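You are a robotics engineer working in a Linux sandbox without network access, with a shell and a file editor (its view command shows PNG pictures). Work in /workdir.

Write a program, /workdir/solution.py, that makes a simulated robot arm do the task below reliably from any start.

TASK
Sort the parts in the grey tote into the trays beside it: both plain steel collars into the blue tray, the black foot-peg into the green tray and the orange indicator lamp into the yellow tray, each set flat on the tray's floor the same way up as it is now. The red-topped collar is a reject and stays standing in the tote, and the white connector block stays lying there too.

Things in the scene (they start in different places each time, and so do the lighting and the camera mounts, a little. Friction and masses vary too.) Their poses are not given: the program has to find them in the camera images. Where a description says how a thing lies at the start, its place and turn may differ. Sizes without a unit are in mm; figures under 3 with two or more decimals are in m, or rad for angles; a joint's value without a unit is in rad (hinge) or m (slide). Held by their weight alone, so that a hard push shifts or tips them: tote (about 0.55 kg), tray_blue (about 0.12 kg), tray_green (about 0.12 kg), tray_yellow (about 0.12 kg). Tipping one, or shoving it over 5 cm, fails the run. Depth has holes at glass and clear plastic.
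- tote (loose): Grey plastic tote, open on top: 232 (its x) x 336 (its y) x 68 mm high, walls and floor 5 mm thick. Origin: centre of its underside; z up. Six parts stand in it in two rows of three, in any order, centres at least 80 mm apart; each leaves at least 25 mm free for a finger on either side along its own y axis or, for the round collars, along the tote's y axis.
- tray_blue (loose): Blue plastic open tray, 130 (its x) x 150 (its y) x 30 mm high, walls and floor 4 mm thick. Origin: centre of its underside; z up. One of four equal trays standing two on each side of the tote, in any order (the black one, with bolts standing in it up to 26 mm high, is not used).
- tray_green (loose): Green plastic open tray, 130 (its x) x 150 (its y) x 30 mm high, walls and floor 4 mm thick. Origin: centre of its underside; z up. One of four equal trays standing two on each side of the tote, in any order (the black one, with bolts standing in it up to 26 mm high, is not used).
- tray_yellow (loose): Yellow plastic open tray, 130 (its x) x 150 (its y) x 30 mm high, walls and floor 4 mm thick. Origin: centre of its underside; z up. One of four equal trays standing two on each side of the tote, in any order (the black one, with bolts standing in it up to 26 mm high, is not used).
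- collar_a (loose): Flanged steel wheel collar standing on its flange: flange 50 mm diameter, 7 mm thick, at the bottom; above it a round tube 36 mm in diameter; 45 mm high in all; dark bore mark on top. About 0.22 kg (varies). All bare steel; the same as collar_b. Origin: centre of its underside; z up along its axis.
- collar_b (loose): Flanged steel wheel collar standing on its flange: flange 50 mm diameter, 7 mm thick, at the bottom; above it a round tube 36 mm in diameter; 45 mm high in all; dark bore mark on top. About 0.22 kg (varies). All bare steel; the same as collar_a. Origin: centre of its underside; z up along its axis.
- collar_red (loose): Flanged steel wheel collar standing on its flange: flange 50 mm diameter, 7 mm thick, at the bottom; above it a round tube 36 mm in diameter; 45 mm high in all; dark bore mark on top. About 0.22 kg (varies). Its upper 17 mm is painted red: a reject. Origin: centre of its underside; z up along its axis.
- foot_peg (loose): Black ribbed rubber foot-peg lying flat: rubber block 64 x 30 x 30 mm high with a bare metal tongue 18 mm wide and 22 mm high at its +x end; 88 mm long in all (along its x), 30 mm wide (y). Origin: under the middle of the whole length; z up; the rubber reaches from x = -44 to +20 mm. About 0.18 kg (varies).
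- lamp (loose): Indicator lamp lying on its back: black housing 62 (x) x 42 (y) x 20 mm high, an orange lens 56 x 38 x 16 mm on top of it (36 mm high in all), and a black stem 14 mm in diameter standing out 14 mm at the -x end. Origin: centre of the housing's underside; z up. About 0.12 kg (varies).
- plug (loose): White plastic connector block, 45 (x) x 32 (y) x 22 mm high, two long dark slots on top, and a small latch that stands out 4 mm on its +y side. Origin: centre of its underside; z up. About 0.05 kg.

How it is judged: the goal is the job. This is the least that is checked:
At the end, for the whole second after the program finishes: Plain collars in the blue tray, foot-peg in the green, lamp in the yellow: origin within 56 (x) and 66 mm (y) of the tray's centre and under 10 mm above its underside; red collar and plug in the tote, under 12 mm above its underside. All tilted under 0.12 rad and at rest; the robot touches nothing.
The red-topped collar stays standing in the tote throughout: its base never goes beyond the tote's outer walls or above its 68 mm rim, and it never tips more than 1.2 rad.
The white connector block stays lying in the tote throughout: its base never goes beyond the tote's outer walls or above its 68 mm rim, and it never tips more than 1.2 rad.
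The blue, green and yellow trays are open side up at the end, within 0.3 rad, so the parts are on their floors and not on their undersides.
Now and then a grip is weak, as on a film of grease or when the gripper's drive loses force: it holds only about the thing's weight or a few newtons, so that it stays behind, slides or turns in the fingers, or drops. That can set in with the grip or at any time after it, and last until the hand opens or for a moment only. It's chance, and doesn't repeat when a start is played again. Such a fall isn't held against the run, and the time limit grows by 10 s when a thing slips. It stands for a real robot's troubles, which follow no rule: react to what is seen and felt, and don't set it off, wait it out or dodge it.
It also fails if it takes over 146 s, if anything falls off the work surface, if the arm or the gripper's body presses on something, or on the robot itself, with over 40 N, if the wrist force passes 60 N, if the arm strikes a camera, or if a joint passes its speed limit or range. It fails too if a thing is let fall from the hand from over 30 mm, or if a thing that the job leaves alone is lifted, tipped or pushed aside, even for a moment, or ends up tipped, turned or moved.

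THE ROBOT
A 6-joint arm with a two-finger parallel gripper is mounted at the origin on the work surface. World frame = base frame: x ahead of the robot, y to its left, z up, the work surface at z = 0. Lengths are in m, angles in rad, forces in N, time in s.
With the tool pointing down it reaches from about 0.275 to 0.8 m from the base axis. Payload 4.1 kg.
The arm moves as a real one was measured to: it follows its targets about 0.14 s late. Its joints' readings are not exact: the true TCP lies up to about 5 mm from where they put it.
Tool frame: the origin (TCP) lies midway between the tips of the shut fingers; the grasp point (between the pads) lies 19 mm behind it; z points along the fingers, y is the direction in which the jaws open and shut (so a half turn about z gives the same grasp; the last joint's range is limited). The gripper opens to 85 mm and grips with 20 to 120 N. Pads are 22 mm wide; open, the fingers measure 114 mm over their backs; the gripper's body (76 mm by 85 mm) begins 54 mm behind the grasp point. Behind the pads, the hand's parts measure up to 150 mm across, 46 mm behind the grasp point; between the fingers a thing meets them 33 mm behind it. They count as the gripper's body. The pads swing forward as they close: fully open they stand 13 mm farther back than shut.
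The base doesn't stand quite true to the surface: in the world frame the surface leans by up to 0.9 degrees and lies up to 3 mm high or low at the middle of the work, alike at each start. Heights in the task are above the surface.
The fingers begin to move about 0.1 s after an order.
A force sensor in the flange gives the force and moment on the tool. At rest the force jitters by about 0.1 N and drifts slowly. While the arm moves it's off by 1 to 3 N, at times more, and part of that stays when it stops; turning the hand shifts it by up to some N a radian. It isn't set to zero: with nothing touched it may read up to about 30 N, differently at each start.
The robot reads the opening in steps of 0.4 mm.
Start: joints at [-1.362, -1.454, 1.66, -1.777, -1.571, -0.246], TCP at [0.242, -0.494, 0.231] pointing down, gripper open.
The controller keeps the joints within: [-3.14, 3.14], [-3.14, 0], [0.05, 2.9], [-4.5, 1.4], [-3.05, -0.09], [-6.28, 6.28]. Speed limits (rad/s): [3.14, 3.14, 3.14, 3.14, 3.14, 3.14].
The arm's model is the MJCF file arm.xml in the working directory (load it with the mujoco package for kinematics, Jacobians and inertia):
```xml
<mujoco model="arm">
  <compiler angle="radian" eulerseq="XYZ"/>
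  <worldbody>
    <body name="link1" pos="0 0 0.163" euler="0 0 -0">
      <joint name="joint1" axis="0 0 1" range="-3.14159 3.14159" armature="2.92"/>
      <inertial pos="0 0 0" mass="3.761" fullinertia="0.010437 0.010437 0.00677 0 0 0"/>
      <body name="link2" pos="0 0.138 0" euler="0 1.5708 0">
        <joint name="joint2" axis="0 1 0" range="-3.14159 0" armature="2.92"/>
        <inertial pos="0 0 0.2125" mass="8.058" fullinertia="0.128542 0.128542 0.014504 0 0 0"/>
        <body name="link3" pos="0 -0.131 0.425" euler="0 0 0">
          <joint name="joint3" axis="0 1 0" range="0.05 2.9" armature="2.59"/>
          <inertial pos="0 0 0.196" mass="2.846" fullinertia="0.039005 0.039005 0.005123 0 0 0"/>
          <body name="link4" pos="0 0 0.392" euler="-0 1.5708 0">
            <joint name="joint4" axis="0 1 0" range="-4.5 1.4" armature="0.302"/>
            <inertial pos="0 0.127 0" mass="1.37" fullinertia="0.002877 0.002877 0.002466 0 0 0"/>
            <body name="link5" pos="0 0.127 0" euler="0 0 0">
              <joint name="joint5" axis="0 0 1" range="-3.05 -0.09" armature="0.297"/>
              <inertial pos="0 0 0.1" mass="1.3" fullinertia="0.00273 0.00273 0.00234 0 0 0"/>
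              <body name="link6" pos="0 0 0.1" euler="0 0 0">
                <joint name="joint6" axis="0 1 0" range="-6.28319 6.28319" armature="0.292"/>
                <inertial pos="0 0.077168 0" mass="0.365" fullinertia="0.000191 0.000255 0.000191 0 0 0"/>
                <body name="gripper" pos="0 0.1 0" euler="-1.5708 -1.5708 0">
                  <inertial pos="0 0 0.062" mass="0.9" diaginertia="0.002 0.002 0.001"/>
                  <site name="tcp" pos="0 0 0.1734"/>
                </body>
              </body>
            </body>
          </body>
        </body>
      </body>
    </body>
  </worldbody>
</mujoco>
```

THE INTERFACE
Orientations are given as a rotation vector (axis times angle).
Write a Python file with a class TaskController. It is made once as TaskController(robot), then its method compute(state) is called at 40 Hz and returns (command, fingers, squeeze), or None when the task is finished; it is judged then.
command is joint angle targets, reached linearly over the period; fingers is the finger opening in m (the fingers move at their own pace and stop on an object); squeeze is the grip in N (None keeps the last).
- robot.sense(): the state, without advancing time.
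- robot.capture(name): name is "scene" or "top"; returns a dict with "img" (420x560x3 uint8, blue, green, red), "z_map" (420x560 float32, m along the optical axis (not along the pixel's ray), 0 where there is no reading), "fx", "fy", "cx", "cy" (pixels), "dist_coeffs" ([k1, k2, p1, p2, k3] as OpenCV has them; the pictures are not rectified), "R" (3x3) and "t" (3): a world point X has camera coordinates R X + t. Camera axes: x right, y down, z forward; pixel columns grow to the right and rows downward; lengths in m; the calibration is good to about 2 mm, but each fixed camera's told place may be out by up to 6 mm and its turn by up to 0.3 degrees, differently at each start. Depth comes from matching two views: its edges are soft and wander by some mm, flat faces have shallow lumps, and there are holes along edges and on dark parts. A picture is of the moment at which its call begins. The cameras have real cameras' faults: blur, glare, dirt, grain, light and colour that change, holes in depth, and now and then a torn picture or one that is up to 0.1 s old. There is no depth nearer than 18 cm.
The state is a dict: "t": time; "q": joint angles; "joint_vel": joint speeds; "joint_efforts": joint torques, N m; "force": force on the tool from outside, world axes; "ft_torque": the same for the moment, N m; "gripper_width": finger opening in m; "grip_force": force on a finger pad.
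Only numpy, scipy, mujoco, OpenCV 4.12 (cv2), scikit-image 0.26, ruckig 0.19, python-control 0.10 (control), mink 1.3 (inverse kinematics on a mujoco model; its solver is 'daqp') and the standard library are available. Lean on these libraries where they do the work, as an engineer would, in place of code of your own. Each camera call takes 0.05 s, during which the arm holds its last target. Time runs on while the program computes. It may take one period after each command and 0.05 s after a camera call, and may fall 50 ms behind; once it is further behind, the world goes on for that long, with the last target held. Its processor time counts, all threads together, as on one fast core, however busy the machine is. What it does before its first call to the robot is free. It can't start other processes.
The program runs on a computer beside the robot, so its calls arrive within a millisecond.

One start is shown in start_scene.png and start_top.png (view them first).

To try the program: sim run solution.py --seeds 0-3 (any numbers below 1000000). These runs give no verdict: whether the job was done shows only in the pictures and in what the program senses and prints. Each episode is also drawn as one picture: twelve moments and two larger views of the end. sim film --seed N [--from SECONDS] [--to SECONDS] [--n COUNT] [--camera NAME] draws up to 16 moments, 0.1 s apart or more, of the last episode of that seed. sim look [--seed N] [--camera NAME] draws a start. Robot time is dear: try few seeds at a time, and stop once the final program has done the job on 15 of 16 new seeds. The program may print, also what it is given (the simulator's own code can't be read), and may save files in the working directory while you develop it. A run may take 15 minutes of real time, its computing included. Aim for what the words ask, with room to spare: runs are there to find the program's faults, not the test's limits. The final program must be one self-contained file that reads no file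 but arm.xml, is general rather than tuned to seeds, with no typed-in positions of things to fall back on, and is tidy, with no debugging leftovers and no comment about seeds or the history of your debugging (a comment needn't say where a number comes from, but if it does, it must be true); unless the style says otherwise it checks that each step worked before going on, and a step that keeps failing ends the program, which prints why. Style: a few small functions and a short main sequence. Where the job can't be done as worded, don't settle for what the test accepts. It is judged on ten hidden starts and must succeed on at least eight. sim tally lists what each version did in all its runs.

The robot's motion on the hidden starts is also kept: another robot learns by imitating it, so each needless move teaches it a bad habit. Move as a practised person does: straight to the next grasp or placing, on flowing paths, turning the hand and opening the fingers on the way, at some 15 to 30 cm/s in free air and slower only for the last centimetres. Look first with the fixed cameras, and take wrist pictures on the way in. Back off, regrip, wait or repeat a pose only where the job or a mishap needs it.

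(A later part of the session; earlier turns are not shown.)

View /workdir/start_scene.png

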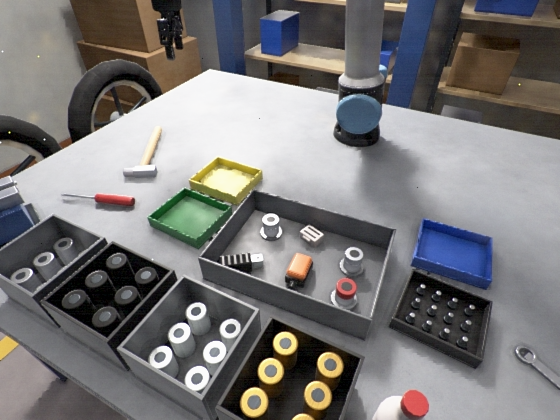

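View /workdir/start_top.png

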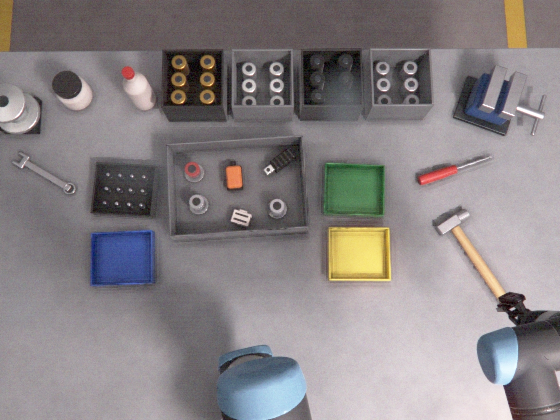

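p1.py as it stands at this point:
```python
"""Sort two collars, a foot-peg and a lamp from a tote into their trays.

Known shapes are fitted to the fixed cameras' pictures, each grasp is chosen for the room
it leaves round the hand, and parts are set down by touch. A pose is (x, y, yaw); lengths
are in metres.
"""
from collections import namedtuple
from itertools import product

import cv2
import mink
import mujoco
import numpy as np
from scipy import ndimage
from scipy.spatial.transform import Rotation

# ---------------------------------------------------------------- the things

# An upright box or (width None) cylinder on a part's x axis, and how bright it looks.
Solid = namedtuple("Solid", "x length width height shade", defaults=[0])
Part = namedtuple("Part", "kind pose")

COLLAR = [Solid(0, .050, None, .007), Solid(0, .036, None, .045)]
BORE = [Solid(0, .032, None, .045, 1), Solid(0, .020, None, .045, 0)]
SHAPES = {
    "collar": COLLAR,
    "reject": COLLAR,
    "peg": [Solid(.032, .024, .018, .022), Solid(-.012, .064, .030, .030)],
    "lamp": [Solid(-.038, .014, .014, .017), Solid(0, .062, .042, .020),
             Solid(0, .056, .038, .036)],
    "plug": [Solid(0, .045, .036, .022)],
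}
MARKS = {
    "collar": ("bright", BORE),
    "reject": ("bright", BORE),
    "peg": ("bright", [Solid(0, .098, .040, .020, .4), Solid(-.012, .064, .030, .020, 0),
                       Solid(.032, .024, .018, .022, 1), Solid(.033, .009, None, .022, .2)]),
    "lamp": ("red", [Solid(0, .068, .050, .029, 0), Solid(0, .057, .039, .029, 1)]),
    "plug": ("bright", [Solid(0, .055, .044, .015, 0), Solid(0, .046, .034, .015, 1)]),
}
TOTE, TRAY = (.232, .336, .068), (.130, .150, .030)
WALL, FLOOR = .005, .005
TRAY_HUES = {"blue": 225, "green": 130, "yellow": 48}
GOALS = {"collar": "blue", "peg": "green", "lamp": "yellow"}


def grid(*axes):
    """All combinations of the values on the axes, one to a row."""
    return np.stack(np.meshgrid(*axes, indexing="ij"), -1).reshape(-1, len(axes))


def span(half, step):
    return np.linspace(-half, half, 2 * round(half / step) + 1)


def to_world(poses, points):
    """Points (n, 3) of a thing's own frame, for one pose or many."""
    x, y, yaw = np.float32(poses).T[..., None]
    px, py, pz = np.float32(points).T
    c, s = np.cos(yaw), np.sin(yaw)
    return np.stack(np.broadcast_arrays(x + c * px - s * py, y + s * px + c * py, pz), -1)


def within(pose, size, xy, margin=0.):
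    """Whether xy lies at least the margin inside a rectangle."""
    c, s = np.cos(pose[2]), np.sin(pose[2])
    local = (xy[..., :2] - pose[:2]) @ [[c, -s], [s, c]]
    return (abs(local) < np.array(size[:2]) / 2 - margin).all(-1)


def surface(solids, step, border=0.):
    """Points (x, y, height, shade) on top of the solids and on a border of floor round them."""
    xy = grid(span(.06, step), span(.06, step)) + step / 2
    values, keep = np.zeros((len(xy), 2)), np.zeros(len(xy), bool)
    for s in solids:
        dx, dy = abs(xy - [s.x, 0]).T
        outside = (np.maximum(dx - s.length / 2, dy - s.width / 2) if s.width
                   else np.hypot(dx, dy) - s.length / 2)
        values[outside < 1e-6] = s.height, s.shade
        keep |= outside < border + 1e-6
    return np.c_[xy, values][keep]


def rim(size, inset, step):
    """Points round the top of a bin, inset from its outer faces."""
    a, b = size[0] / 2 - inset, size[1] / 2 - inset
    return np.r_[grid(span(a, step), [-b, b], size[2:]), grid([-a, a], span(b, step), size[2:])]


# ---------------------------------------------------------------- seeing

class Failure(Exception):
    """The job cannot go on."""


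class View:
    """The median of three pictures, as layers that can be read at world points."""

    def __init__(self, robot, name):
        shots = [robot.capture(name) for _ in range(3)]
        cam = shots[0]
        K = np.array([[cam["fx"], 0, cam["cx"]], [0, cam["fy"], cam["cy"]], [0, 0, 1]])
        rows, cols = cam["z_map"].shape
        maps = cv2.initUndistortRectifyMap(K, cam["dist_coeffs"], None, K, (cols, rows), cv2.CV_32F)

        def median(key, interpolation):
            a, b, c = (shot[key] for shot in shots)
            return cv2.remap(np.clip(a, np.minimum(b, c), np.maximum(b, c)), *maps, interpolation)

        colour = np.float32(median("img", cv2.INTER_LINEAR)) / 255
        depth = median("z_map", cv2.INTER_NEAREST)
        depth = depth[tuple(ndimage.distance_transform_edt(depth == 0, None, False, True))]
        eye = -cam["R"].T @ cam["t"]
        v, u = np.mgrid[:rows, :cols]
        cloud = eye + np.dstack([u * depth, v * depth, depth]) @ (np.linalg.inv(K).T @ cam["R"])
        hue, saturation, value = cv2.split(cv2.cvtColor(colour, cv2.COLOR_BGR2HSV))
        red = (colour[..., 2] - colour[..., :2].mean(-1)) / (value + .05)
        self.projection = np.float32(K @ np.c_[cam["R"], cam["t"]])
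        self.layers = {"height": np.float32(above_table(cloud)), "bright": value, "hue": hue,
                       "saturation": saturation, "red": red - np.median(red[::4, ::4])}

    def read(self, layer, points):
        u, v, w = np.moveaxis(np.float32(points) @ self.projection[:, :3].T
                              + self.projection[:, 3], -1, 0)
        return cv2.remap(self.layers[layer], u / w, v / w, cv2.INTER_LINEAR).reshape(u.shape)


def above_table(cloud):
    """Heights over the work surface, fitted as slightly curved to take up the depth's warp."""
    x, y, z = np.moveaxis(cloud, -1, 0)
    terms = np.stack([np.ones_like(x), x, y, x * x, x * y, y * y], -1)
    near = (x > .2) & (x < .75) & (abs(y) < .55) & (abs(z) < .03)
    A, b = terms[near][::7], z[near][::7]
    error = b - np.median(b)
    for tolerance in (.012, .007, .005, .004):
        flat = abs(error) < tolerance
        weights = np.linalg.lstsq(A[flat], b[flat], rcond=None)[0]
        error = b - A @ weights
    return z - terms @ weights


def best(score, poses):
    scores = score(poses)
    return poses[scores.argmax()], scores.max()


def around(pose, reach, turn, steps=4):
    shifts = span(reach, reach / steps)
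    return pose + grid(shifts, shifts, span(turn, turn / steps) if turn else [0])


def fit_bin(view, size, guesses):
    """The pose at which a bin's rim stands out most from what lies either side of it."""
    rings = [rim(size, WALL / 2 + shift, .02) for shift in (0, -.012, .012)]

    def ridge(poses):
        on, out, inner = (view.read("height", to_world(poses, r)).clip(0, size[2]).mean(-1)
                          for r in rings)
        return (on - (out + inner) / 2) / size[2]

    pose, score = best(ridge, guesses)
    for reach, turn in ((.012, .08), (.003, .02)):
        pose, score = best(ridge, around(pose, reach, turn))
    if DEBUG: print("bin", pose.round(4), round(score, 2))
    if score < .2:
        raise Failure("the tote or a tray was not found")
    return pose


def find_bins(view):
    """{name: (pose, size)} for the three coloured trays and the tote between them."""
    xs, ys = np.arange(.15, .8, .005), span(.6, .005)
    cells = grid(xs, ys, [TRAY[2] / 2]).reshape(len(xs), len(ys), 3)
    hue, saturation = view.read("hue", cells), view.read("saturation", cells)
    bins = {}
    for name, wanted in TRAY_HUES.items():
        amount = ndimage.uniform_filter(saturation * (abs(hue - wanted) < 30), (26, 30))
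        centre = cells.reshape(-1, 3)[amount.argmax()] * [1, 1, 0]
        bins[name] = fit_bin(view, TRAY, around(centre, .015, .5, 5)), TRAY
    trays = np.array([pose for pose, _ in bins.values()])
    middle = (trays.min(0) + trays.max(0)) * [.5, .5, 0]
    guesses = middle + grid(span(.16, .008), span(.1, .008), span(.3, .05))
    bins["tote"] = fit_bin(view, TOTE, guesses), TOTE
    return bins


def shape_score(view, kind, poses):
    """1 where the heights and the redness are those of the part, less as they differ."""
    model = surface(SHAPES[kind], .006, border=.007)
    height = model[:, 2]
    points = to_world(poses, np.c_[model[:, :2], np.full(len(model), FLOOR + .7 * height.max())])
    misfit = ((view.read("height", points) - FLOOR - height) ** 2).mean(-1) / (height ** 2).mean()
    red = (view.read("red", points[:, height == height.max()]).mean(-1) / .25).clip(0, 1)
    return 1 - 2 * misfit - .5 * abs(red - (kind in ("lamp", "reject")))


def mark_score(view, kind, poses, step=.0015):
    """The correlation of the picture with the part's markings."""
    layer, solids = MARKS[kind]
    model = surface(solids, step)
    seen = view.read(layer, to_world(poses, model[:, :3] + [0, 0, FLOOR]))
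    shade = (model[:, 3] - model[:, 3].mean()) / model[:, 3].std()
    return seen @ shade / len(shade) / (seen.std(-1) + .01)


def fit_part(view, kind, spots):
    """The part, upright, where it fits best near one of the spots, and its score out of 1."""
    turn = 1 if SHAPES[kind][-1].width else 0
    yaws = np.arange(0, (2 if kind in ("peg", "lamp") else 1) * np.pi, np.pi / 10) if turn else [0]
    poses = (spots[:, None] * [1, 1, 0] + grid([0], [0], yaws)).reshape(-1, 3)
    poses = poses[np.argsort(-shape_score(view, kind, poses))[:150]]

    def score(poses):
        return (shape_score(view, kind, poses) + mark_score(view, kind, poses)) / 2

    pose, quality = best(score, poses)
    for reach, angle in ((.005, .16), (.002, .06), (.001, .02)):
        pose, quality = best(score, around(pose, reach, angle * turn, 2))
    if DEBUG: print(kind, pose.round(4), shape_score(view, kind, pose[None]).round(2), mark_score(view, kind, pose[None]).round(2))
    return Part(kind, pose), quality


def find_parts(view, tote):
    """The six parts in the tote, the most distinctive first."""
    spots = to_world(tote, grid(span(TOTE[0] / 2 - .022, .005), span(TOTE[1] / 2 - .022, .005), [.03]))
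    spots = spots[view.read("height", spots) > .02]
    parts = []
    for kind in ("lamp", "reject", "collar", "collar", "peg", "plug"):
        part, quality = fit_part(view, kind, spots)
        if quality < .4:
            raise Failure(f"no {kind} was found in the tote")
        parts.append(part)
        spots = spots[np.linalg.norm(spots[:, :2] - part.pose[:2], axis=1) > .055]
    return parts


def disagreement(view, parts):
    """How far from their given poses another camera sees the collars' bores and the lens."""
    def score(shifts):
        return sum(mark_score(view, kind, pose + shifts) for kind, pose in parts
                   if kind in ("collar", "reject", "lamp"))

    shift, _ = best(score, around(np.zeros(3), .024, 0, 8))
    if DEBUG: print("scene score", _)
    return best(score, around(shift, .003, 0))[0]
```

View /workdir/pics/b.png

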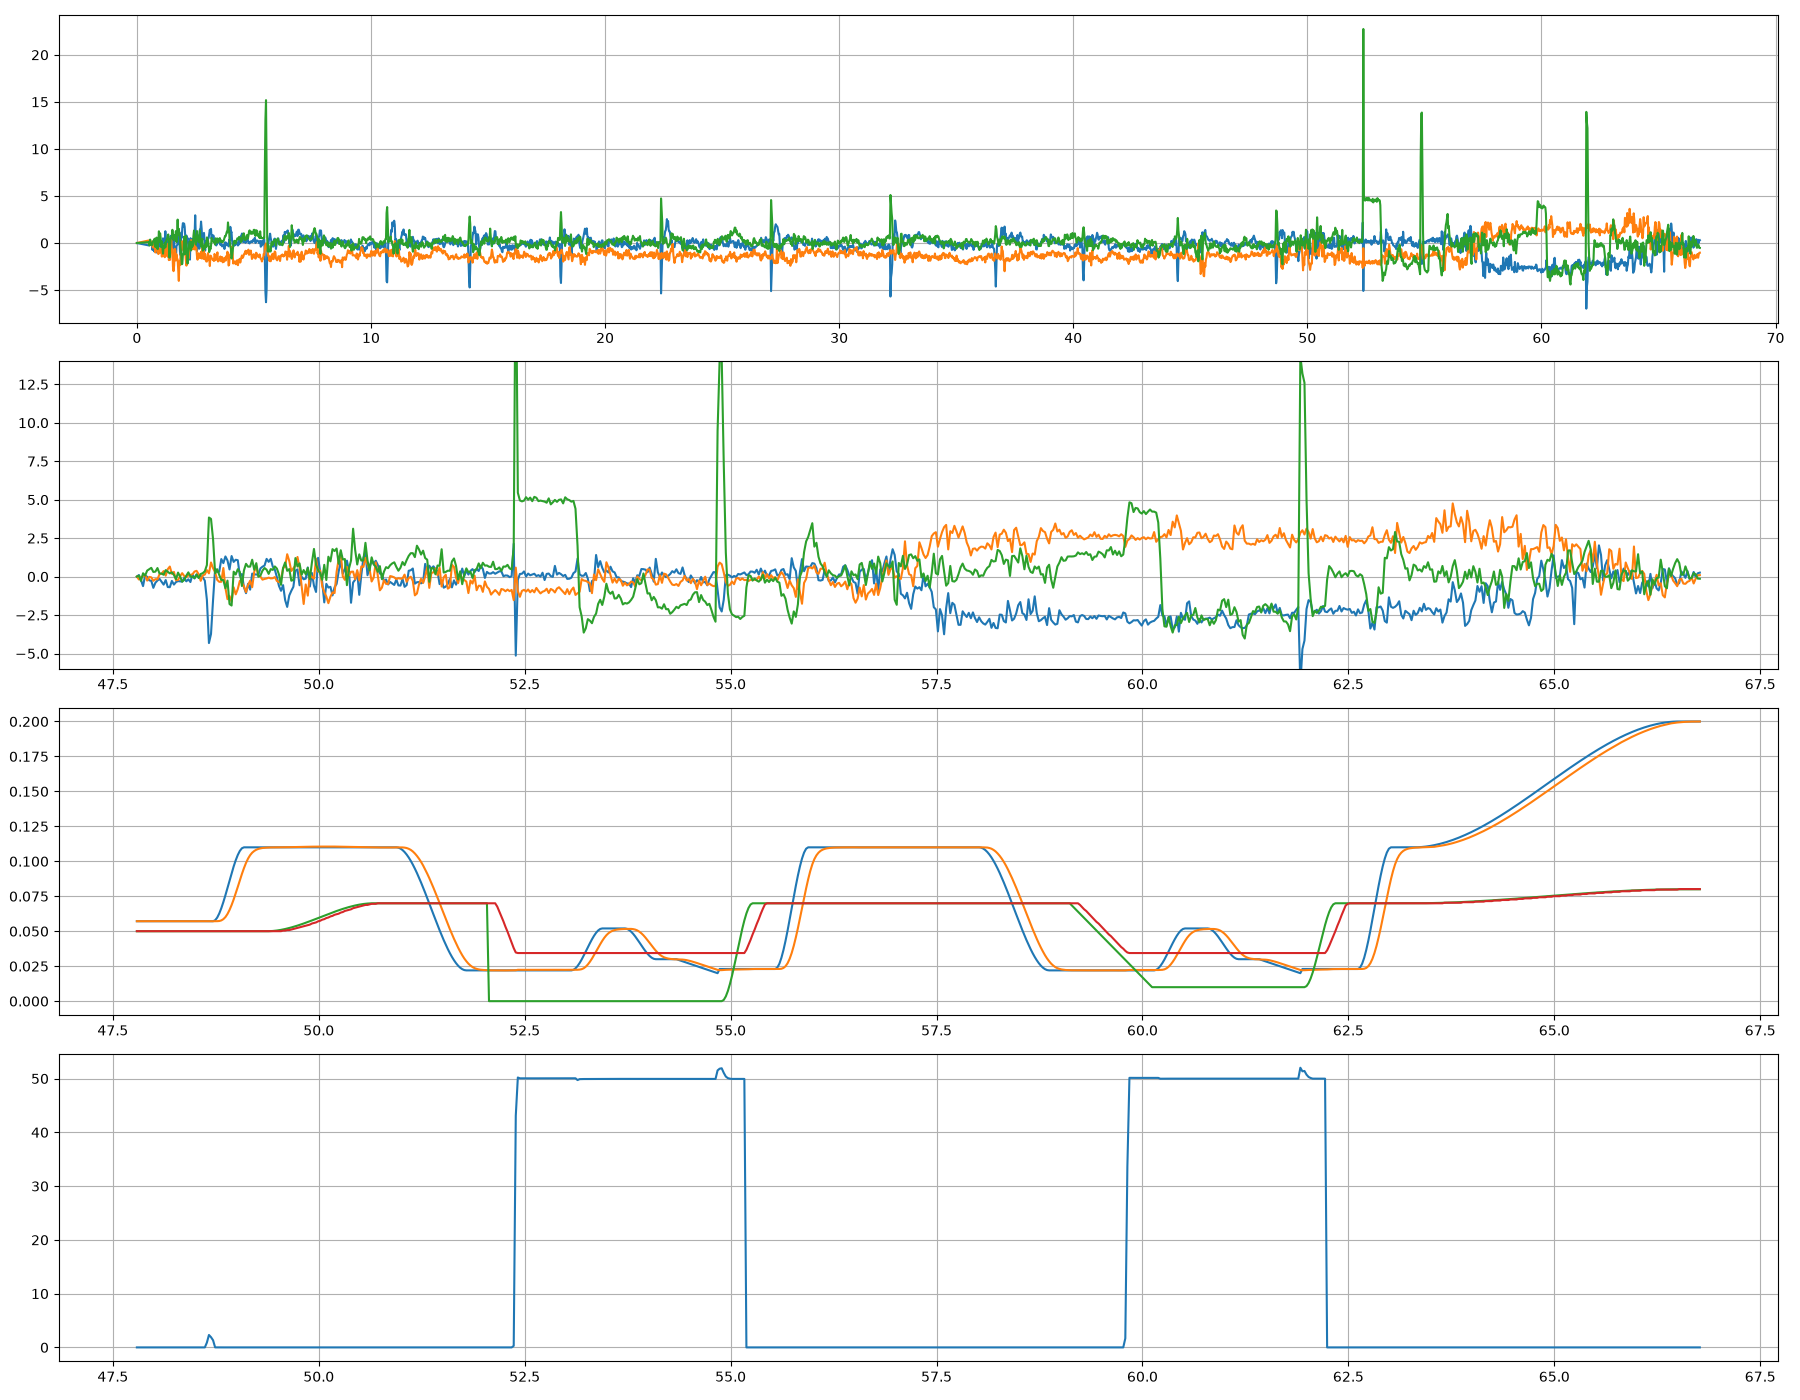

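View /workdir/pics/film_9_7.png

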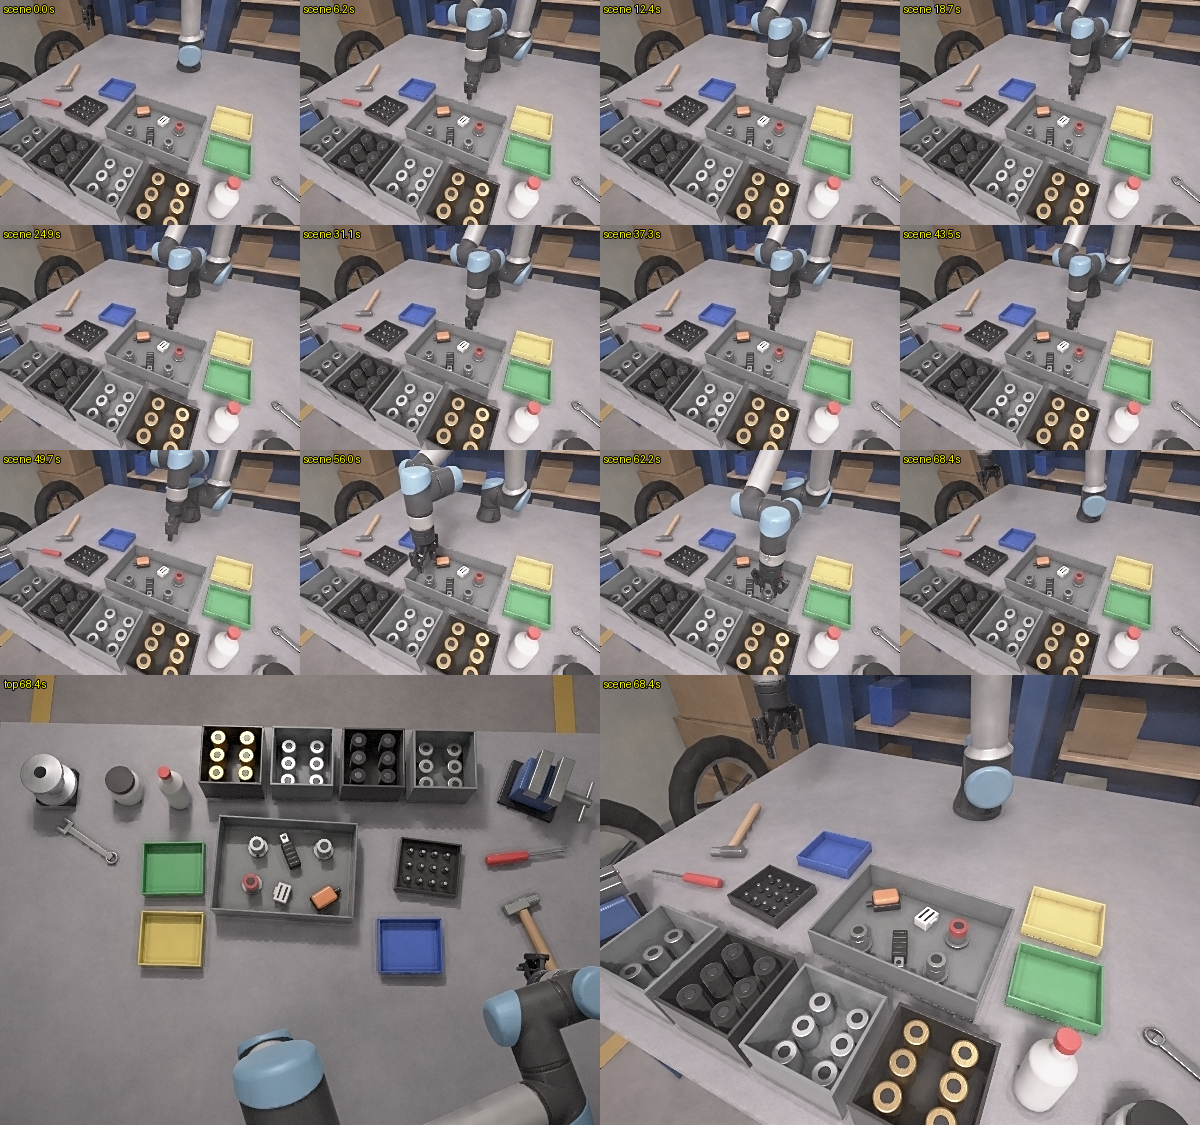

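```bash
cd /workdir; python3 - <<'E'
s=open('p1.py').read()
s=s[:s.index('def disagreement')]+'''def camera_bias(view, parts):
    """Half the shift at which the second camera sees the collars: the cameras' errors averaged."""
    def score(shifts):
        return np.mean([mark_score(view, kind, pose + shifts) for kind, pose in parts
                        if kind in ("collar", "reject")], 0)

    shift, _ = best(score, around(np.zeros(3), .024, 0, 8))
    shift, quality = best(score, around(shift, .003, 0))
    if DEBUG: print("scene", shift, quality)
    return shift[:2] / 2 * (quality > .35)


def find_again(view, first_view, bins, others, kind):
    """A part that got away: look in the bins, and wherever something now stands that did not."""
    spots = grid(np.arange(.25, .78, .005), span(.55, .005), [.03])
    height, before = (v.read("height", spots.reshape(-1, 221, 3)).ravel() for v in (view, first_view))
    new = (height - before > .012) | within(*bins["tote"], spots, .018)
    spots = spots[new & (height > .02) & (height < .09)]
    for other in others:
        spots = spots[gap(other, spots) > .008]
    if len(spots):
        part, quality = fit_part(view, kind, spots[::1 + len(spots) // 800])
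        if quality > .45:
            return part
    raise Failure(f"the {kind} got away and is not to be seen the right way up")
'''
s=s.replace("from scipy.spatial.transform","from scipy.spatial import cKDTree\nfrom scipy.spatial.transform").replace("import namedtuple","import deque, namedtuple")
s=s.replace('''def within(pose, size, xy, margin=0.):
    """Whether xy lies at least the margin inside a rectangle."""
    c, s = np.cos(pose[2]), np.sin(pose[2])
    local = (xy[..., :2] - pose[:2]) @ [[c, -s], [s, c]]
    return (abs(local) < np.array(size[:2]) / 2 - margin).all(-1)
''','''def to_local(pose, points):
    c, s = np.cos(pose[2]), np.sin(pose[2])
    return (points[..., :2] - pose[:2]) @ [[c, -s], [s, c]]


def within(pose, size, points, margin):
    """Whether points lie at least the margin inside a bin's outer faces."""
    return (abs(to_local(pose, points)) < np.array(size[:2]) / 2 - margin).all(-1)


def outside(solid, xy):
    """How far points lie outside a solid's footprint."""
    dx, dy = abs(xy - [solid.x, 0]).T
    if solid.width:
        return np.hypot((dx - solid.length / 2).clip(0), (dy - solid.width / 2).clip(0))
    return np.hypot(dx, dy) - solid.length / 2


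def gap(part, points):
    """How far points lie outside a part's footprint."""
    return np.min([outside(s, to_local(part.pose, points)) for s in SHAPES[part.kind]], 0)
''').replace('''        dx, dy = abs(xy - [s.x, 0]).T
        outside = (np.maximum(dx - s.length / 2, dy - s.width / 2) if s.width
                   else np.hypot(dx, dy) - s.length / 2)
        values[outside < 1e-6] = s.height, s.shade
        keep |= outside < border + 1e-6
''','''        values[outside(s, xy) < 1e-6] = s.height, s.shade
        keep |= outside(s, xy) < border + 1e-6
''').replace("from scipy.spatial import cKDTree\n","").replace("quality < .4:","quality < (.15 if kind == \"plug\" else .35):").replace("score < .2:","score < .15:")
open('p1.py','w').write(s)
E
cat > p2.py <<'E'


# ---------------------------------------------------------------- planning
# A hand pose is (x, y, z, yaw, pitch, roll, opening); at yaw 0 the jaws close along y.

# Ways to hold a part: places on its x axis, yaws, the width between the pads, TCP heights.
Hold = namedtuple("Hold", "places yaws width heights")
Grasp = namedtuple("Grasp", "merit entry seat width held")
HOLDS = {
    "collar": [Hold([0], span(1.5, .15), .036, [.022])],
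    "peg": [Hold([-.004, -.014, .006], [0], .030, [.015, .020])],
    "lamp": [Hold([0, -.01, .01], [0], .042, [.015, .020]), Hold([0], [np.pi / 2], .056, [.024])],
}
AMPLE = .014    # clearance beyond which more is no better
LEAN = .2       # roll that keeps the knuckles off a wall while a fingertip goes in beside it
LET_GO = .016   # how far the fingers open to leave a part


def orientation(hand):
    return Rotation.from_euler("ZYX", hand[3:6] + [0, 0, np.pi]).as_matrix()


def at_height(hand, z):
    return np.r_[hand[:2], z, hand[3:]]


def moved(hand, shift):
    return np.r_[hand[:2] + shift, hand[2:]]


def obstacles(bins, parts, clutter, near):
    """Points on top of whatever stands near a place."""
    points = [to_world(pose, rim(size, inset, .005))
              for pose, size in bins.values() for inset in (0, WALL)]
    points += [to_world(pose, surface(SHAPES[kind], .003)[:, :3] + [0, 0, FLOOR])
               for kind, pose in parts]
    points = np.vstack(points + [clutter])
    return points[np.linalg.norm(points[:, :2] - near[:2], axis=1) < .11]


def clearance(hand, points):
    """The least distance from the hand's outline to the points."""
    x, y, z = ((points - hand[:3]) @ orientation(hand)).T
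    back = -z - .013 * (hand[6] / .085) ** 2.75
    half_x = np.interp(back, [.030, .040, .055, .065], [.011, .020, .020, .038])
    half_y = np.interp(back, [.004, .010, .036, .048], [.008, .0145, .0145, .033]) + hand[6] / 2
    beyond = np.array([abs(x) - half_x, abs(y) - half_y, -back])
    return (np.linalg.norm(beyond.clip(0), axis=0) + beyond.max(0).clip(None, 0)).min(initial=AMPLE)


def grasps(part, hand_yaw):
    """Ways to take a part, each with the merit it would have if nothing stood near.

    The hand comes in to the entry pose and goes on to the seat. Beside a wall it enters
    leaning, then straightens while it draws the part away from the wall.
    """
    top = FLOOR + SHAPES[part.kind][-1].height
    draws = span(.024, .008) if part.kind != "collar" else [0]
    for hold in HOLDS[part.kind]:
        for place, yaw, draw in product(hold.places, hold.yaws, draws):
            turn = (part.pose[2] + yaw - hand_yaw + np.pi / 2) % np.pi - np.pi / 2
            cost = .001 * abs(turn) + .1 * abs(place - hold.places[0])
            cost += .03 * abs(draw) + .002 * bool(draw) + .003 * (hold is not HOLDS[part.kind][0])
            yaw, roll = hand_yaw + turn, -LEAN * np.sign(draw)
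            centre = to_world(part.pose, [[place, 0, 0]])[0, :2]
            shift = draw * np.array([-np.sin(yaw), np.cos(yaw)])
            for z, slack in product(hold.heights, (AMPLE, .011, .009, .007, .005)):
                opening = hold.width + 2 * slack
                entry_z = top - .008 - abs(roll) * opening / 2
                yield Grasp(slack - cost - .2 * (z - hold.heights[0]),
                            np.array([*centre, max(entry_z, z), yaw, 0, roll, opening]),
                            np.array([*centre + shift, z, yaw, 0, 0, opening - abs(draw) / 3]),
                            hold.width, Part(part.kind, part.pose + [*shift, 0]))


def plan_grasp(part, points, hand_yaw):
    """The grasp that best combines room for error with a plain, short move."""
    chosen = None
    for grasp in sorted(grasps(part, hand_yaw), key=lambda g: -g.merit):
        if chosen and grasp.merit <= chosen.merit:
            break
        slack = (grasp.entry[6] - grasp.width) / 2
        room = min(slack, clearance(grasp.entry, points), clearance(grasp.seat, points))
        if grasp.entry[5]:
            after = gap(grasp.held, points)
            room = after[after < gap(part, points) - .002].min(initial=room)
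        if not chosen or grasp.merit - slack + room > chosen.merit:
            chosen = grasp._replace(merit=grasp.merit - slack + room)
    return chosen


def plan_placing(grasp, tray, points):
    """The hand pose that sets the held part on the tray's floor, and the part as it will stand."""
    kind, pose = grasp.held
    spots = grid([-.012, .012], [-.03, .03], [0]) if kind == "collar" else [[0, 0, 0]]
    options = []
    for spot, turn in product(to_world(tray, spots), span(1.5, .15)):
        placed = Part(kind, np.r_[spot[:2], pose[2] + turn])
        tcp = to_world(placed.pose, [[*to_local(pose, grasp.seat), grasp.seat[2]]])[0]
        hand = np.r_[tcp, grasp.seat[3] + turn, 0, 0, grasp.width + LET_GO]
        room = gap(placed, points).min(initial=clearance(hand, points))
        cost = .002 * abs(turn) + .0005 * abs(hand[3]) + .005 * np.linalg.norm(spot[:2] - pose[:2])
        options.append((room - cost, hand, placed))
    return max(options, key=lambda option: option[0])[1:]


# ---------------------------------------------------------------- moving

PERIOD = .025
FAST, SLOW, WARY, CREEP = .28, .08, .04, .02
TURN_RATE = 1.8
OVER_RIM = .085
SQUEEZE = 30


def arch(start, end, z):
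    """Legs (hand pose, speed) up to the height z and over in a curve to that height at the end."""
    a, d = at_height(start, max(start[2], z)), at_height(end, z)
    crown = z + min(.04, np.linalg.norm((d - a)[:2]) / 4)
    b, c = at_height(a, max(a[2], crown)), at_height(d, crown)
    return [((1 - u) ** 3 * a + 3 * u * (1 - u) * ((1 - u) * b + u * c) + u ** 3 * d, FAST)
            for u in np.linspace(0, 1, 21)]


def timed(start, legs):
    """A hand pose for each period, with the corners and changes of speed rounded off."""
    poses = np.array([start] + [hand for hand, _ in legs])
    steps = np.diff(poses, axis=0)
    durations = np.maximum(np.linalg.norm(steps[:, :3], axis=1) / [speed for _, speed in legs],
                           np.linalg.norm(steps[:, 3:6] * [1, 3, 3], axis=1) / TURN_RATE)
    times = np.r_[0, np.cumsum(durations + 1e-6)]
    ticks = np.arange(-5, times[-1] / PERIOD + 7) * PERIOD
    path = np.array([np.interp(ticks, times, column) for column in poses.T]).T
    return ndimage.convolve1d(path, np.hanning(15) / 7, axis=0, mode="nearest")


class Arm:
    """The arm and hand. Its generators yield one command each period."""

    def __init__(self):
        model = mujoco.MjModel.from_xml_path("arm.xml")
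        self.ordered, self.measured = mink.Configuration(model), mink.Configuration(model)
        self.task = mink.FrameTask("tcp", "site", position_cost=1., orientation_cost=1.)
        self.loads = deque(maxlen=12)
        self.state = self.tcp = self.hand = None

    def sense(self, state):
        self.measured.update(state["q"])
        frame = self.measured.get_transform_frame_to_world("tcp", "site")
        self.state, self.tcp = state, frame.translation()
        self.loads.append(np.r_[state["force"], state["ft_torque"]])
        if self.hand is None:
            self.ordered.update(state["q"])
            self.hand = np.r_[self.tcp, frame.rotation().compute_yaw_radians(), 0, 0, .085]

    def load(self):
        """The force and moment that have newly come on the tool."""
        return self.loads[-1] - np.median(self.loads, 0)

    def command(self, hand):
        self.hand = hand
        self.task.set_target(mink.SE3.from_rotation_and_translation(
            mink.SO3.from_matrix(orientation(hand)), hand[:3]))
        for _ in range(2):
            step = mink.solve_ik(self.ordered, [self.task], 1., "daqp", damping=1e-8)
            self.ordered.integrate_inplace(step, 1.)
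        return self.ordered.q, hand[6], SQUEEZE

    def follow(self, legs, force=np.inf, abort=lambda: False):
        """Go along the legs. Returns "arrived", "touched" (pushed up by the force) or "aborted"."""
        for hand in timed(self.hand, legs):
            if abort():
                return "aborted"
            if self.load()[2] > force and hand[2] < self.tcp[2] < OVER_RIM:
                yield self.command(np.r_[self.tcp + [0, 0, .0005], self.hand[3:]])
                return "touched"
            yield self.command(hand)
        return "arrived"

    def close(self):
        """Close the fingers gently. Returns whether they grip firmly."""
        for _ in range(40):
            yield self.command(np.r_[self.hand[:6], max(self.hand[6] - .0025, 0)])
            if self.state["grip_force"] > .8 * SQUEEZE:
                yield self.command(np.r_[self.hand[:6], 0])
                return True
        return False

    def open(self, opening):
        for _ in range(60):
            yield self.command(np.r_[self.hand[:6], opening])
            if self.state["gripper_width"] > opening - .75 * LET_GO:
                return
        raise Failure("the fingers do not open")


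# ---------------------------------------------------------------- the job

class TaskController:
    def __init__(self, robot):
        self.robot, self.arm = robot, Arm()
        self.job = self.sort()

    def compute(self, state):
        self.arm.sense(state)
        try:
            return next(self.job, None)
        except Failure as failure:
            print(f"Stopped: {failure}.")
            return None

    def sort(self):
        self.survey()
        tries = [0] * len(self.parts)
        while self.unsorted():
            index, grasp = self.choose()
            tries[index] += 1
            if tries[index] > 5:
                raise Failure(f"five tries did not get the {grasp.held.kind} into its tray")
            if (yield from self.pick(index, grasp, wary=tries[index] > 1)):
                yield from self.place(index, grasp)
        yield from self.arm.follow([(at_height(self.arm.hand, .12), FAST)])
        print("All four parts are in their trays.")

    def survey(self):
        """Find everything while the arm is still out of the cameras' way."""
        self.lookout = self.arm.hand
        self.first_view = view = View(self.robot, "top")
        self.bins = find_bins(view)
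        self.parts = find_parts(view, self.bins["tote"][0])
        self.bias = camera_bias(View(self.robot, "scene"), self.parts)
        known = np.any([within(*b, view.raised, -.015) for b in self.bins.values()], 0)
        self.clutter = view.raised[~known]

    def unsorted(self):
        return [i for i, (kind, pose) in enumerate(self.parts)
                if kind in GOALS and not within(*self.bins[GOALS[kind]], pose, .02)]

    def others(self, index):
        return self.parts[:index] + self.parts[index + 1:]

    def choose(self):
        """The nearest part that has room round it, or else the one that has most."""
        options = []
        for i in sorted(self.unsorted(),
                        key=lambda i: np.linalg.norm(self.parts[i].pose[:2] - self.arm.tcp[:2])):
            points = obstacles(self.bins, self.others(i), self.clutter, self.parts[i].pose)
            options.append((i, plan_grasp(self.parts[i], points, self.arm.hand[3])))
            if options[-1][1].merit > .008:
                break
        index, grasp = max(options, key=lambda option: option[1].merit)
        if grasp.merit < -.006:
            raise Failure(f"there is no room for the fingers round the {grasp.held.kind}")
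        return index, grasp

    def pick(self, index, grasp, wary):
        """Reach for the part and close on it. Returns whether it is properly held."""
        arm, kind = self.arm, grasp.held.kind
        entry, seat = moved(grasp.entry, self.bias), moved(grasp.seat, self.bias)
        back = np.r_[-orientation(entry)[:, 2], 0, 0, 0, 0]
        speed = WARY if wary or grasp.merit < .01 else SLOW
        legs = arch(arm.hand, entry + back * (OVER_RIM - entry[2]), OVER_RIM)
        legs += [(entry + back * .02, FAST), (entry, speed), (seat, speed)]
        if (yield from arm.follow(legs, force=10)) == "touched":
            print(f"A finger met something on the way to the {kind}.")
            across, jaws = orientation(seat).T[:2]
            side = -np.sign(arm.load()[3:] @ across)
            on_part = arm.tcp[2] > entry[2] - .004
            self.bias = self.bias + .004 * jaws[:2] * (side if on_part else -side)
        else:
            firm = yield from arm.close()
            fits = -.008 < arm.state["gripper_width"] - grasp.width < .007
            self.parts[index] = grasp.held
            if firm and fits:
                return True
            print(f"The grip on the {kind} is not good.")
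            yield from arm.open(seat[6])
            if fits:
                return False
        yield from self.look_again(index)
        return False

    def place(self, index, grasp):
        """Carry the part to its tray, and let go once it is felt to stand on the floor."""
        arm, kind = self.arm, grasp.held.kind
        tray = self.bins[GOALS[kind]][0]
        points = obstacles(self.bins, self.others(index), self.clutter, tray)
        release, placed = plan_placing(grasp, tray, points)
        down, z = moved(np.r_[release[:6], 0], self.bias), release[2]
        width = arm.state["gripper_width"]

        def lost():
            return arm.state["gripper_width"] < width - .008

        press = [(at_height(down, z - .012), CREEP)]
        legs = arch(arm.hand, down, OVER_RIM + z - FLOOR)
        legs += [(at_height(down, z + .03), FAST), (at_height(down, z + .006), SLOW)]
        outcome = yield from arm.follow(legs + press, 6, lost)
        if outcome == "touched" and arm.tcp[2] > z + .006:
            print(f"The {kind} touched down early; pressing it flat.")
            outcome = yield from arm.follow(press, 12, lost)
        if outcome == "aborted":
            print(f"The {kind} slipped out of the fingers.")
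            if DEBUG: print(arm.state["t"], arm.tcp, grasp.seat)
            if np.linalg.norm(arm.tcp - moved(grasp.seat, self.bias)[:3]) < .05:
                yield from arm.open(grasp.entry[6])
                return
        else:
            seated = outcome == "touched" and abs(arm.tcp[2] - z) < .007
            if DEBUG: print("down", outcome, round(arm.state["t"], 2), "dz", round((arm.tcp[2] - z) * 1e3, 1), "w", width, arm.state["gripper_width"], release)
            yield from arm.open(release[6])
            if seated:
                self.parts[index] = placed
                return
        yield from self.look_again(index)

    def look_again(self, index):
        """After a mishap, clear the top camera's view and find where things are now."""
        legs = arch(self.arm.hand, self.lookout, OVER_RIM)[:5]
        yield from self.arm.follow(legs + [(self.lookout, FAST)])
        view = View(self.robot, "top")
        self.bins = {name: (fit_bin(view, size, around(pose, .024, .2)), size)
                     for name, (pose, size) in self.bins.items()}
        self.parts[index] = find_again(view, self.first_view, self.bins, self.others(index),
                                       self.parts[index].kind)
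E
python3 - <<'E'
s=open('p1.py').read()
s=s.replace('''        self.projection = np''','''        height = np.float32(above_table(cloud))
        self.raised = np.dstack([cloud[..., :2], height])[(height > .015) & (height < .15)][::3]
        self.projection = np''').replace('"height": np.float32(above_table(cloud))','"height": height')
open('main.py','w').write(s+open('p2.py').read())
E
cat > tail.py <<'E'


DEBUG=1
import pickle
np.set_printoptions(suppress=True,precision=4,linewidth=200)
Base=TaskController
class Rec:
    def __init__(s,r): s.r=r;s.d={'top':[],'scene':[]}
    def capture(s,n): c=s.r.capture(n);s.d[n].append(c);return c
class TaskController(Base):
    def __init__(s,r): s.log=[];super().__init__(Rec(r))
    def choose(s):
        i,g=super().choose();print('GRASP',round(s.arm.state['t'],2),g.held.kind,round(g.merit*1e3,1),g.entry,g.seat);return i,g
    def compute(s,st):
        c=super().compute(st);a=s.arm
        s.log.append(np.r_[st['t'],a.hand,a.tcp,st['force'],st['gripper_width'],st['grip_force'],st['ft_torque']])
        if c is None:
            s.robot.d['log']=np.array(s.log);n='data/r%d.pkl'%(abs(s.robot.d['top'][0]['t'][0])*1e7);print(n);pickle.dump(s.robot.d,open(n,'wb'))
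        return c
    def sort(s):
        yield from super().sort()
        yield from s.arm.follow([(s.lookout,.4)])
        v=View(s.robot,'top');global DEBUG;DEBUG=0
        for k,p in s.parts:
            q,sc=fit_part(v,k,around(p*[1,1,0],.015,0,3));print('END',k,((q.pose-p)*1e3)[:2].round(1),round(q.pose[2]-p[2],2),round(sc,2),[(n,(to_local(b[0],q.pose)*1e3).round()) for n,b in s.bins.items() if within(*b,q.pose,0)])
        print('bins moved',[((fit_bin(v,z,p[None])-p)[:2]*1e3).round(1) for p,z in s.bins.values()]);DEBUG=1
E
sed -i '/DEBUG: print("bin"/d' main.py; cat main.py tail.py > dev.py; sim run dev.py --seeds 0-2
```

```text
seed 0: ran (46.09 s, 0.82 s of it while the program computed)
  peaks (forces smoothed over 0.04 s; joint_speed as a share of its limit): {'wrist_N': 36.98, 'joint_speed': 0.24}
  printed:
    lamp [ 0.5772 -0.1919  0.2642] [0.75] [0.86]
    reject [ 0.5708 -0.0843  0.    ] [0.78] [0.87]
    collar [ 0.4909 -0.0799  0.    ] [0.63] [0.87]
    collar [ 0.4793 -0.1719  0.    ] [0.69] [0.88]
    peg [0.4953 0.0515 3.0016] [0.69] [0.58]
    plug [0.6094 0.0154 1.0525] [0.52] [0.69]
    scene [-0.0135 -0.0052  0.    ] 0.7939661029913861
    GRASP 0.0 collar 13.6 [ 0.4793 -0.1719  0.042  -0.9     0.     -0.      0.064 ] [ 0.4793 -0.1719  0.022  -0.9     0.      0.      0.064 ]
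    down touched 5.38 dz 1.1 w 0.03519 0.03519 [ 0.3764 -0.3268  0.022  -1.05    0.      0.      0.052 ]
    GRASP 5.53 collar 14.0 [ 0.4909 -0.0799  0.042  -1.05    0.     -0.      0.064 ] [ 0.4909 -0.0799  0.022  -1.05    0.      0.      0.064 ]
    down touched 10.62 dz 1.9 w 0.03519 0.03519 [ 0.3536 -0.3872  0.022  -1.05    0.      0.      0.052 ]
    GRASP 10.78 lamp 6.6 [ 0.5869 -0.1892  0.026   0.2642  0.     -0.2     0.07  ] [ 0.5806 -0.1661  0.015   0.2642  0.      0.      0.062 ]
    down touched 14.18 dz 3.7 w 0.039491 0.039491 [ 0.5479 -0.3559  0.015   0.2642  0.      0.      0.058 ]
    GRASP 14.35 peg 3.9 [ 0.4992  0.051   0.0226 -0.14    0.      0.2     0.044 ] [ 0.4959  0.0272  0.015  -0.14    0.      0.      0.036 ]
    A finger met something on the way to the peg.
    peg [0.494  0.0335 3.0316] [0.63] [0.63]
    GRASP 19.57 peg 3.3 [ 0.498   0.0331  0.0222 -0.11    0.      0.2     0.048 ] [ 0.4953  0.0092  0.015  -0.11    0.      0.      0.04  ]
    A finger met something on the way to the peg.
    peg [0.4935 0.0345 3.0616] [0.67] [0.62]
    GRASP 25.52 peg 3.2 [ 0.4975  0.0342  0.0226 -0.08    0.      0.2     0.044 ] [ 0.4956  0.0103  0.015  -0.08    0.      0.      0.036 ]
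    A finger met something on the way to the peg.
    peg [0.4935 0.032  3.0716] [0.66] [0.63]
    GRASP 31.61 peg 4.2 [ 0.4975  0.0317  0.0222 -0.07    0.      0.2     0.048 ] [ 0.4958  0.0078  0.015  -0.07    0.      0.      0.04  ]
    A finger met something on the way to the peg.
    peg [0.4925 0.0185 3.0316] [0.67] [0.65]
    GRASP 38.08 peg 3.9 [ 0.4965  0.0181  0.0222 -0.11    0.      0.2     0.048 ] [ 0.4938 -0.0058  0.015  -0.11    0.      0.      0.04  ]
    A finger met something on the way to the peg.
    peg [0.492  0.     3.0316] [0.68] [0.61]
    GRASP 44.49 peg 6.4 [ 0.496  -0.0004  0.0218 -0.11    0.      0.2     0.052 ] [ 0.4933 -0.0243  0.015  -0.11    0.      0.      0.044 ]
    Stopped: five tries did not get the peg into its tray.
    data/r243834.pkl
seed 1: ran (24.52 s, 0.32 s of it while the program computed)
  peaks (forces smoothed over 0.04 s; joint_speed as a share of its limit): {'wrist_N': 23.43, 'joint_speed': 0.42}
  printed:
    lamp [ 0.646  -0.0033  3.6499] [0.73] [0.86]
    reject [0.651  0.1929 0.    ] [0.76] [0.86]
    collar [0.6263 0.0996 0.    ] [0.74] [0.87]
    collar [ 0.553  -0.0005  0.    ] [0.76] [0.88]
    peg [0.537  0.2001 0.13  ] [0.45] [0.66]
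    plug [0.5391 0.0863 2.1391] [0.59] [0.65]
    scene [ 0.012  -0.0098  0.    ] 0.8666037160211255
    GRASP 0.0 collar 13.5 [ 0.553  -0.0005  0.042  -0.6     0.     -0.      0.064 ] [ 0.553  -0.0005  0.022  -0.6     0.      0.      0.064 ]
    down touched 6.05 dz -0.9 w 0.03519 0.03519 [ 0.5869 -0.1626  0.022  -1.05    0.      0.      0.052 ]
    GRASP 6.2 lamp 9.7 [ 0.646  -0.0033  0.026   0.5083  0.     -0.2     0.07  ] [0.6344 0.0177 0.015  0.5083 0.     0.     0.062 ]
    down touched 9.4 dz 2.5 w 0.038709 0.038709 [ 0.4212 -0.1972  0.015   0.5083  0.      0.      0.058 ]
    GRASP 9.57 collar 13.9 [ 0.6263  0.0996  0.042   0.45    0.     -0.      0.064 ] [0.6263 0.0996 0.022  0.45   0.     0.     0.064 ]
    down touched 14.03 dz 0.4 w 0.034799000000000004 0.034799000000000004 [ 0.6126 -0.2219  0.022   1.05    0.      0.      0.052 ]
    GRASP 14.18 peg 10.4 [0.533  0.1996 0.0212 0.13   0.     0.2    0.058 ] [0.5362 0.1758 0.015  0.13   0.     0.     0.05  ]
    down touched 19.57 dz 0.1 w 0.029325 0.029325 [0.4193 0.3762 0.015  0.13   0.     0.     0.046 ]
    All four parts are in their trays.
    END lamp [1. 7.] -0.72 -0.68 [('yellow', array([1., 7.]))]
    END reject [0. 0.] 0.0 0.82 [('tote', array([64., 92.]))]
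    END collar [0. 0.] -0.6 0.81 [('blue', array([ 12., -30.]))]
    END collar [0.5 1.5] 0.45 0.82 [('blue', array([-11.,  31.]))]
    END peg [-2.5  2.5] -0.06 0.67 [('green', array([-3.,  2.]))]
    END plug [-0.5 -1. ] 0.06 0.61 [('tote', array([-55.,  -9.]))]
    bins moved [array([-0.8,  2.3]), array([0.7, 1.5]), array([0.7, 0. ]), array([-0.8,  0. ])]
    data/r41545.pkl
seed 2: ran (27.95 s, 0.3 s of it while the program computed)
  peaks (forces smoothed over 0.04 s; joint_speed as a share of its limit): {'wrist_N': 24.05, 'joint_speed': 0.41}
  printed:
    lamp [ 0.5547 -0.0566  5.0065] [0.73] [0.86]
    reject [ 0.4965 -0.1798  0.    ] [0.76] [0.87]
    collar [ 0.4763 -0.0688  0.    ] [0.74] [0.87]
    collar [0.4793 0.0149 0.    ] [0.74] [0.87]
    peg [0.5812 0.0298 5.979 ] [0.67] [0.68]
    plug [ 0.5798 -0.199   2.5874] [0.39] [0.65]
    scene [-0.0045  0.0067  0.    ] 0.8324631753096049
    GRASP 0.0 collar 13.6 [ 0.4763 -0.0688  0.042  -0.75    0.     -0.      0.064 ] [ 0.4763 -0.0688  0.022  -0.75    0.      0.      0.064 ]
    down touched 6.08 dz -0.5 w 0.03519 0.03519 [ 0.3828  0.1918  0.022  -1.05    0.      0.      0.052 ]
    GRASP 6.22 collar 13.7 [ 0.4793  0.0149  0.042  -0.75    0.     -0.      0.064 ] [ 0.4793  0.0149  0.022  -0.75    0.      0.      0.064 ]
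    down touched 10.93 dz -0.1 w 0.03519 0.03519 [ 0.3597  0.2522  0.022  -1.05    0.      0.      0.052 ]
    GRASP 11.07 lamp 12.8 [ 0.5518 -0.047   0.033  -1.2766  0.     -0.      0.07  ] [ 0.5518 -0.047   0.015  -1.2766  0.      0.      0.07  ]
    down touched 16.43 dz -1.8 w 0.040664 0.040664 [ 0.54    0.2244  0.015  -0.8266  0.      0.      0.058 ]
    GRASP 16.57 peg 9.8 [ 0.5869  0.028   0.0212 -0.3042  0.      0.2     0.058 ] [ 0.5797  0.0051  0.015  -0.3042  0.      0.      0.05  ]
    The peg slipped out of the fingers.
    19.975 [0.5774 0.0084 0.0445] [ 0.5797  0.0051  0.015  -0.3042  0.      0.      0.05  ]
    GRASP 20.38 peg 13.0 [ 0.5702  0.0081  0.027  -0.3042  0.     -0.      0.058 ] [ 0.5702  0.0081  0.02   -0.3042  0.      0.      0.058 ]
    down touched 24.75 dz 3.1 w 0.028934 0.028934 [ 0.3723 -0.3579  0.02   -0.1542  0.      0.      0.046 ]
    All four parts are in their trays.
    END lamp [7.5 1. ] -0.01 0.68 [('yellow', array([7., 1.]))]
    END reject [ -5.5 -10. ] 0.0 0.79 [('tote', array([ -24., -112.]))]
    END collar [4.5 7.5] 0.3 0.79 [('blue', array([ 16., -22.]))]
    END collar [6.5 7.5] 0.3 0.8 [('blue', array([-6., 38.]))]
    END peg [-7.5 -1.5] -6.27 0.76 [('green', array([-7., -2.]))]
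    END plug [ -6.5 -10. ] -0.07 0.55 [('tote', array([  60., -127.]))]
    bins moved [array([0.8, 1.5]), array([ 0.7, -2.3]), array([1.5, 0. ]), array([ -3.8, -10.5])]
    data/r345535.pkl
seed 0 drawn, picture: /workdir/pics/film_12_0.png
seed 1 drawn, picture: /workdir/pics/film_12_1.png
seed 2 drawn, picture: /workdir/pics/film_12_2.png
3 run
```

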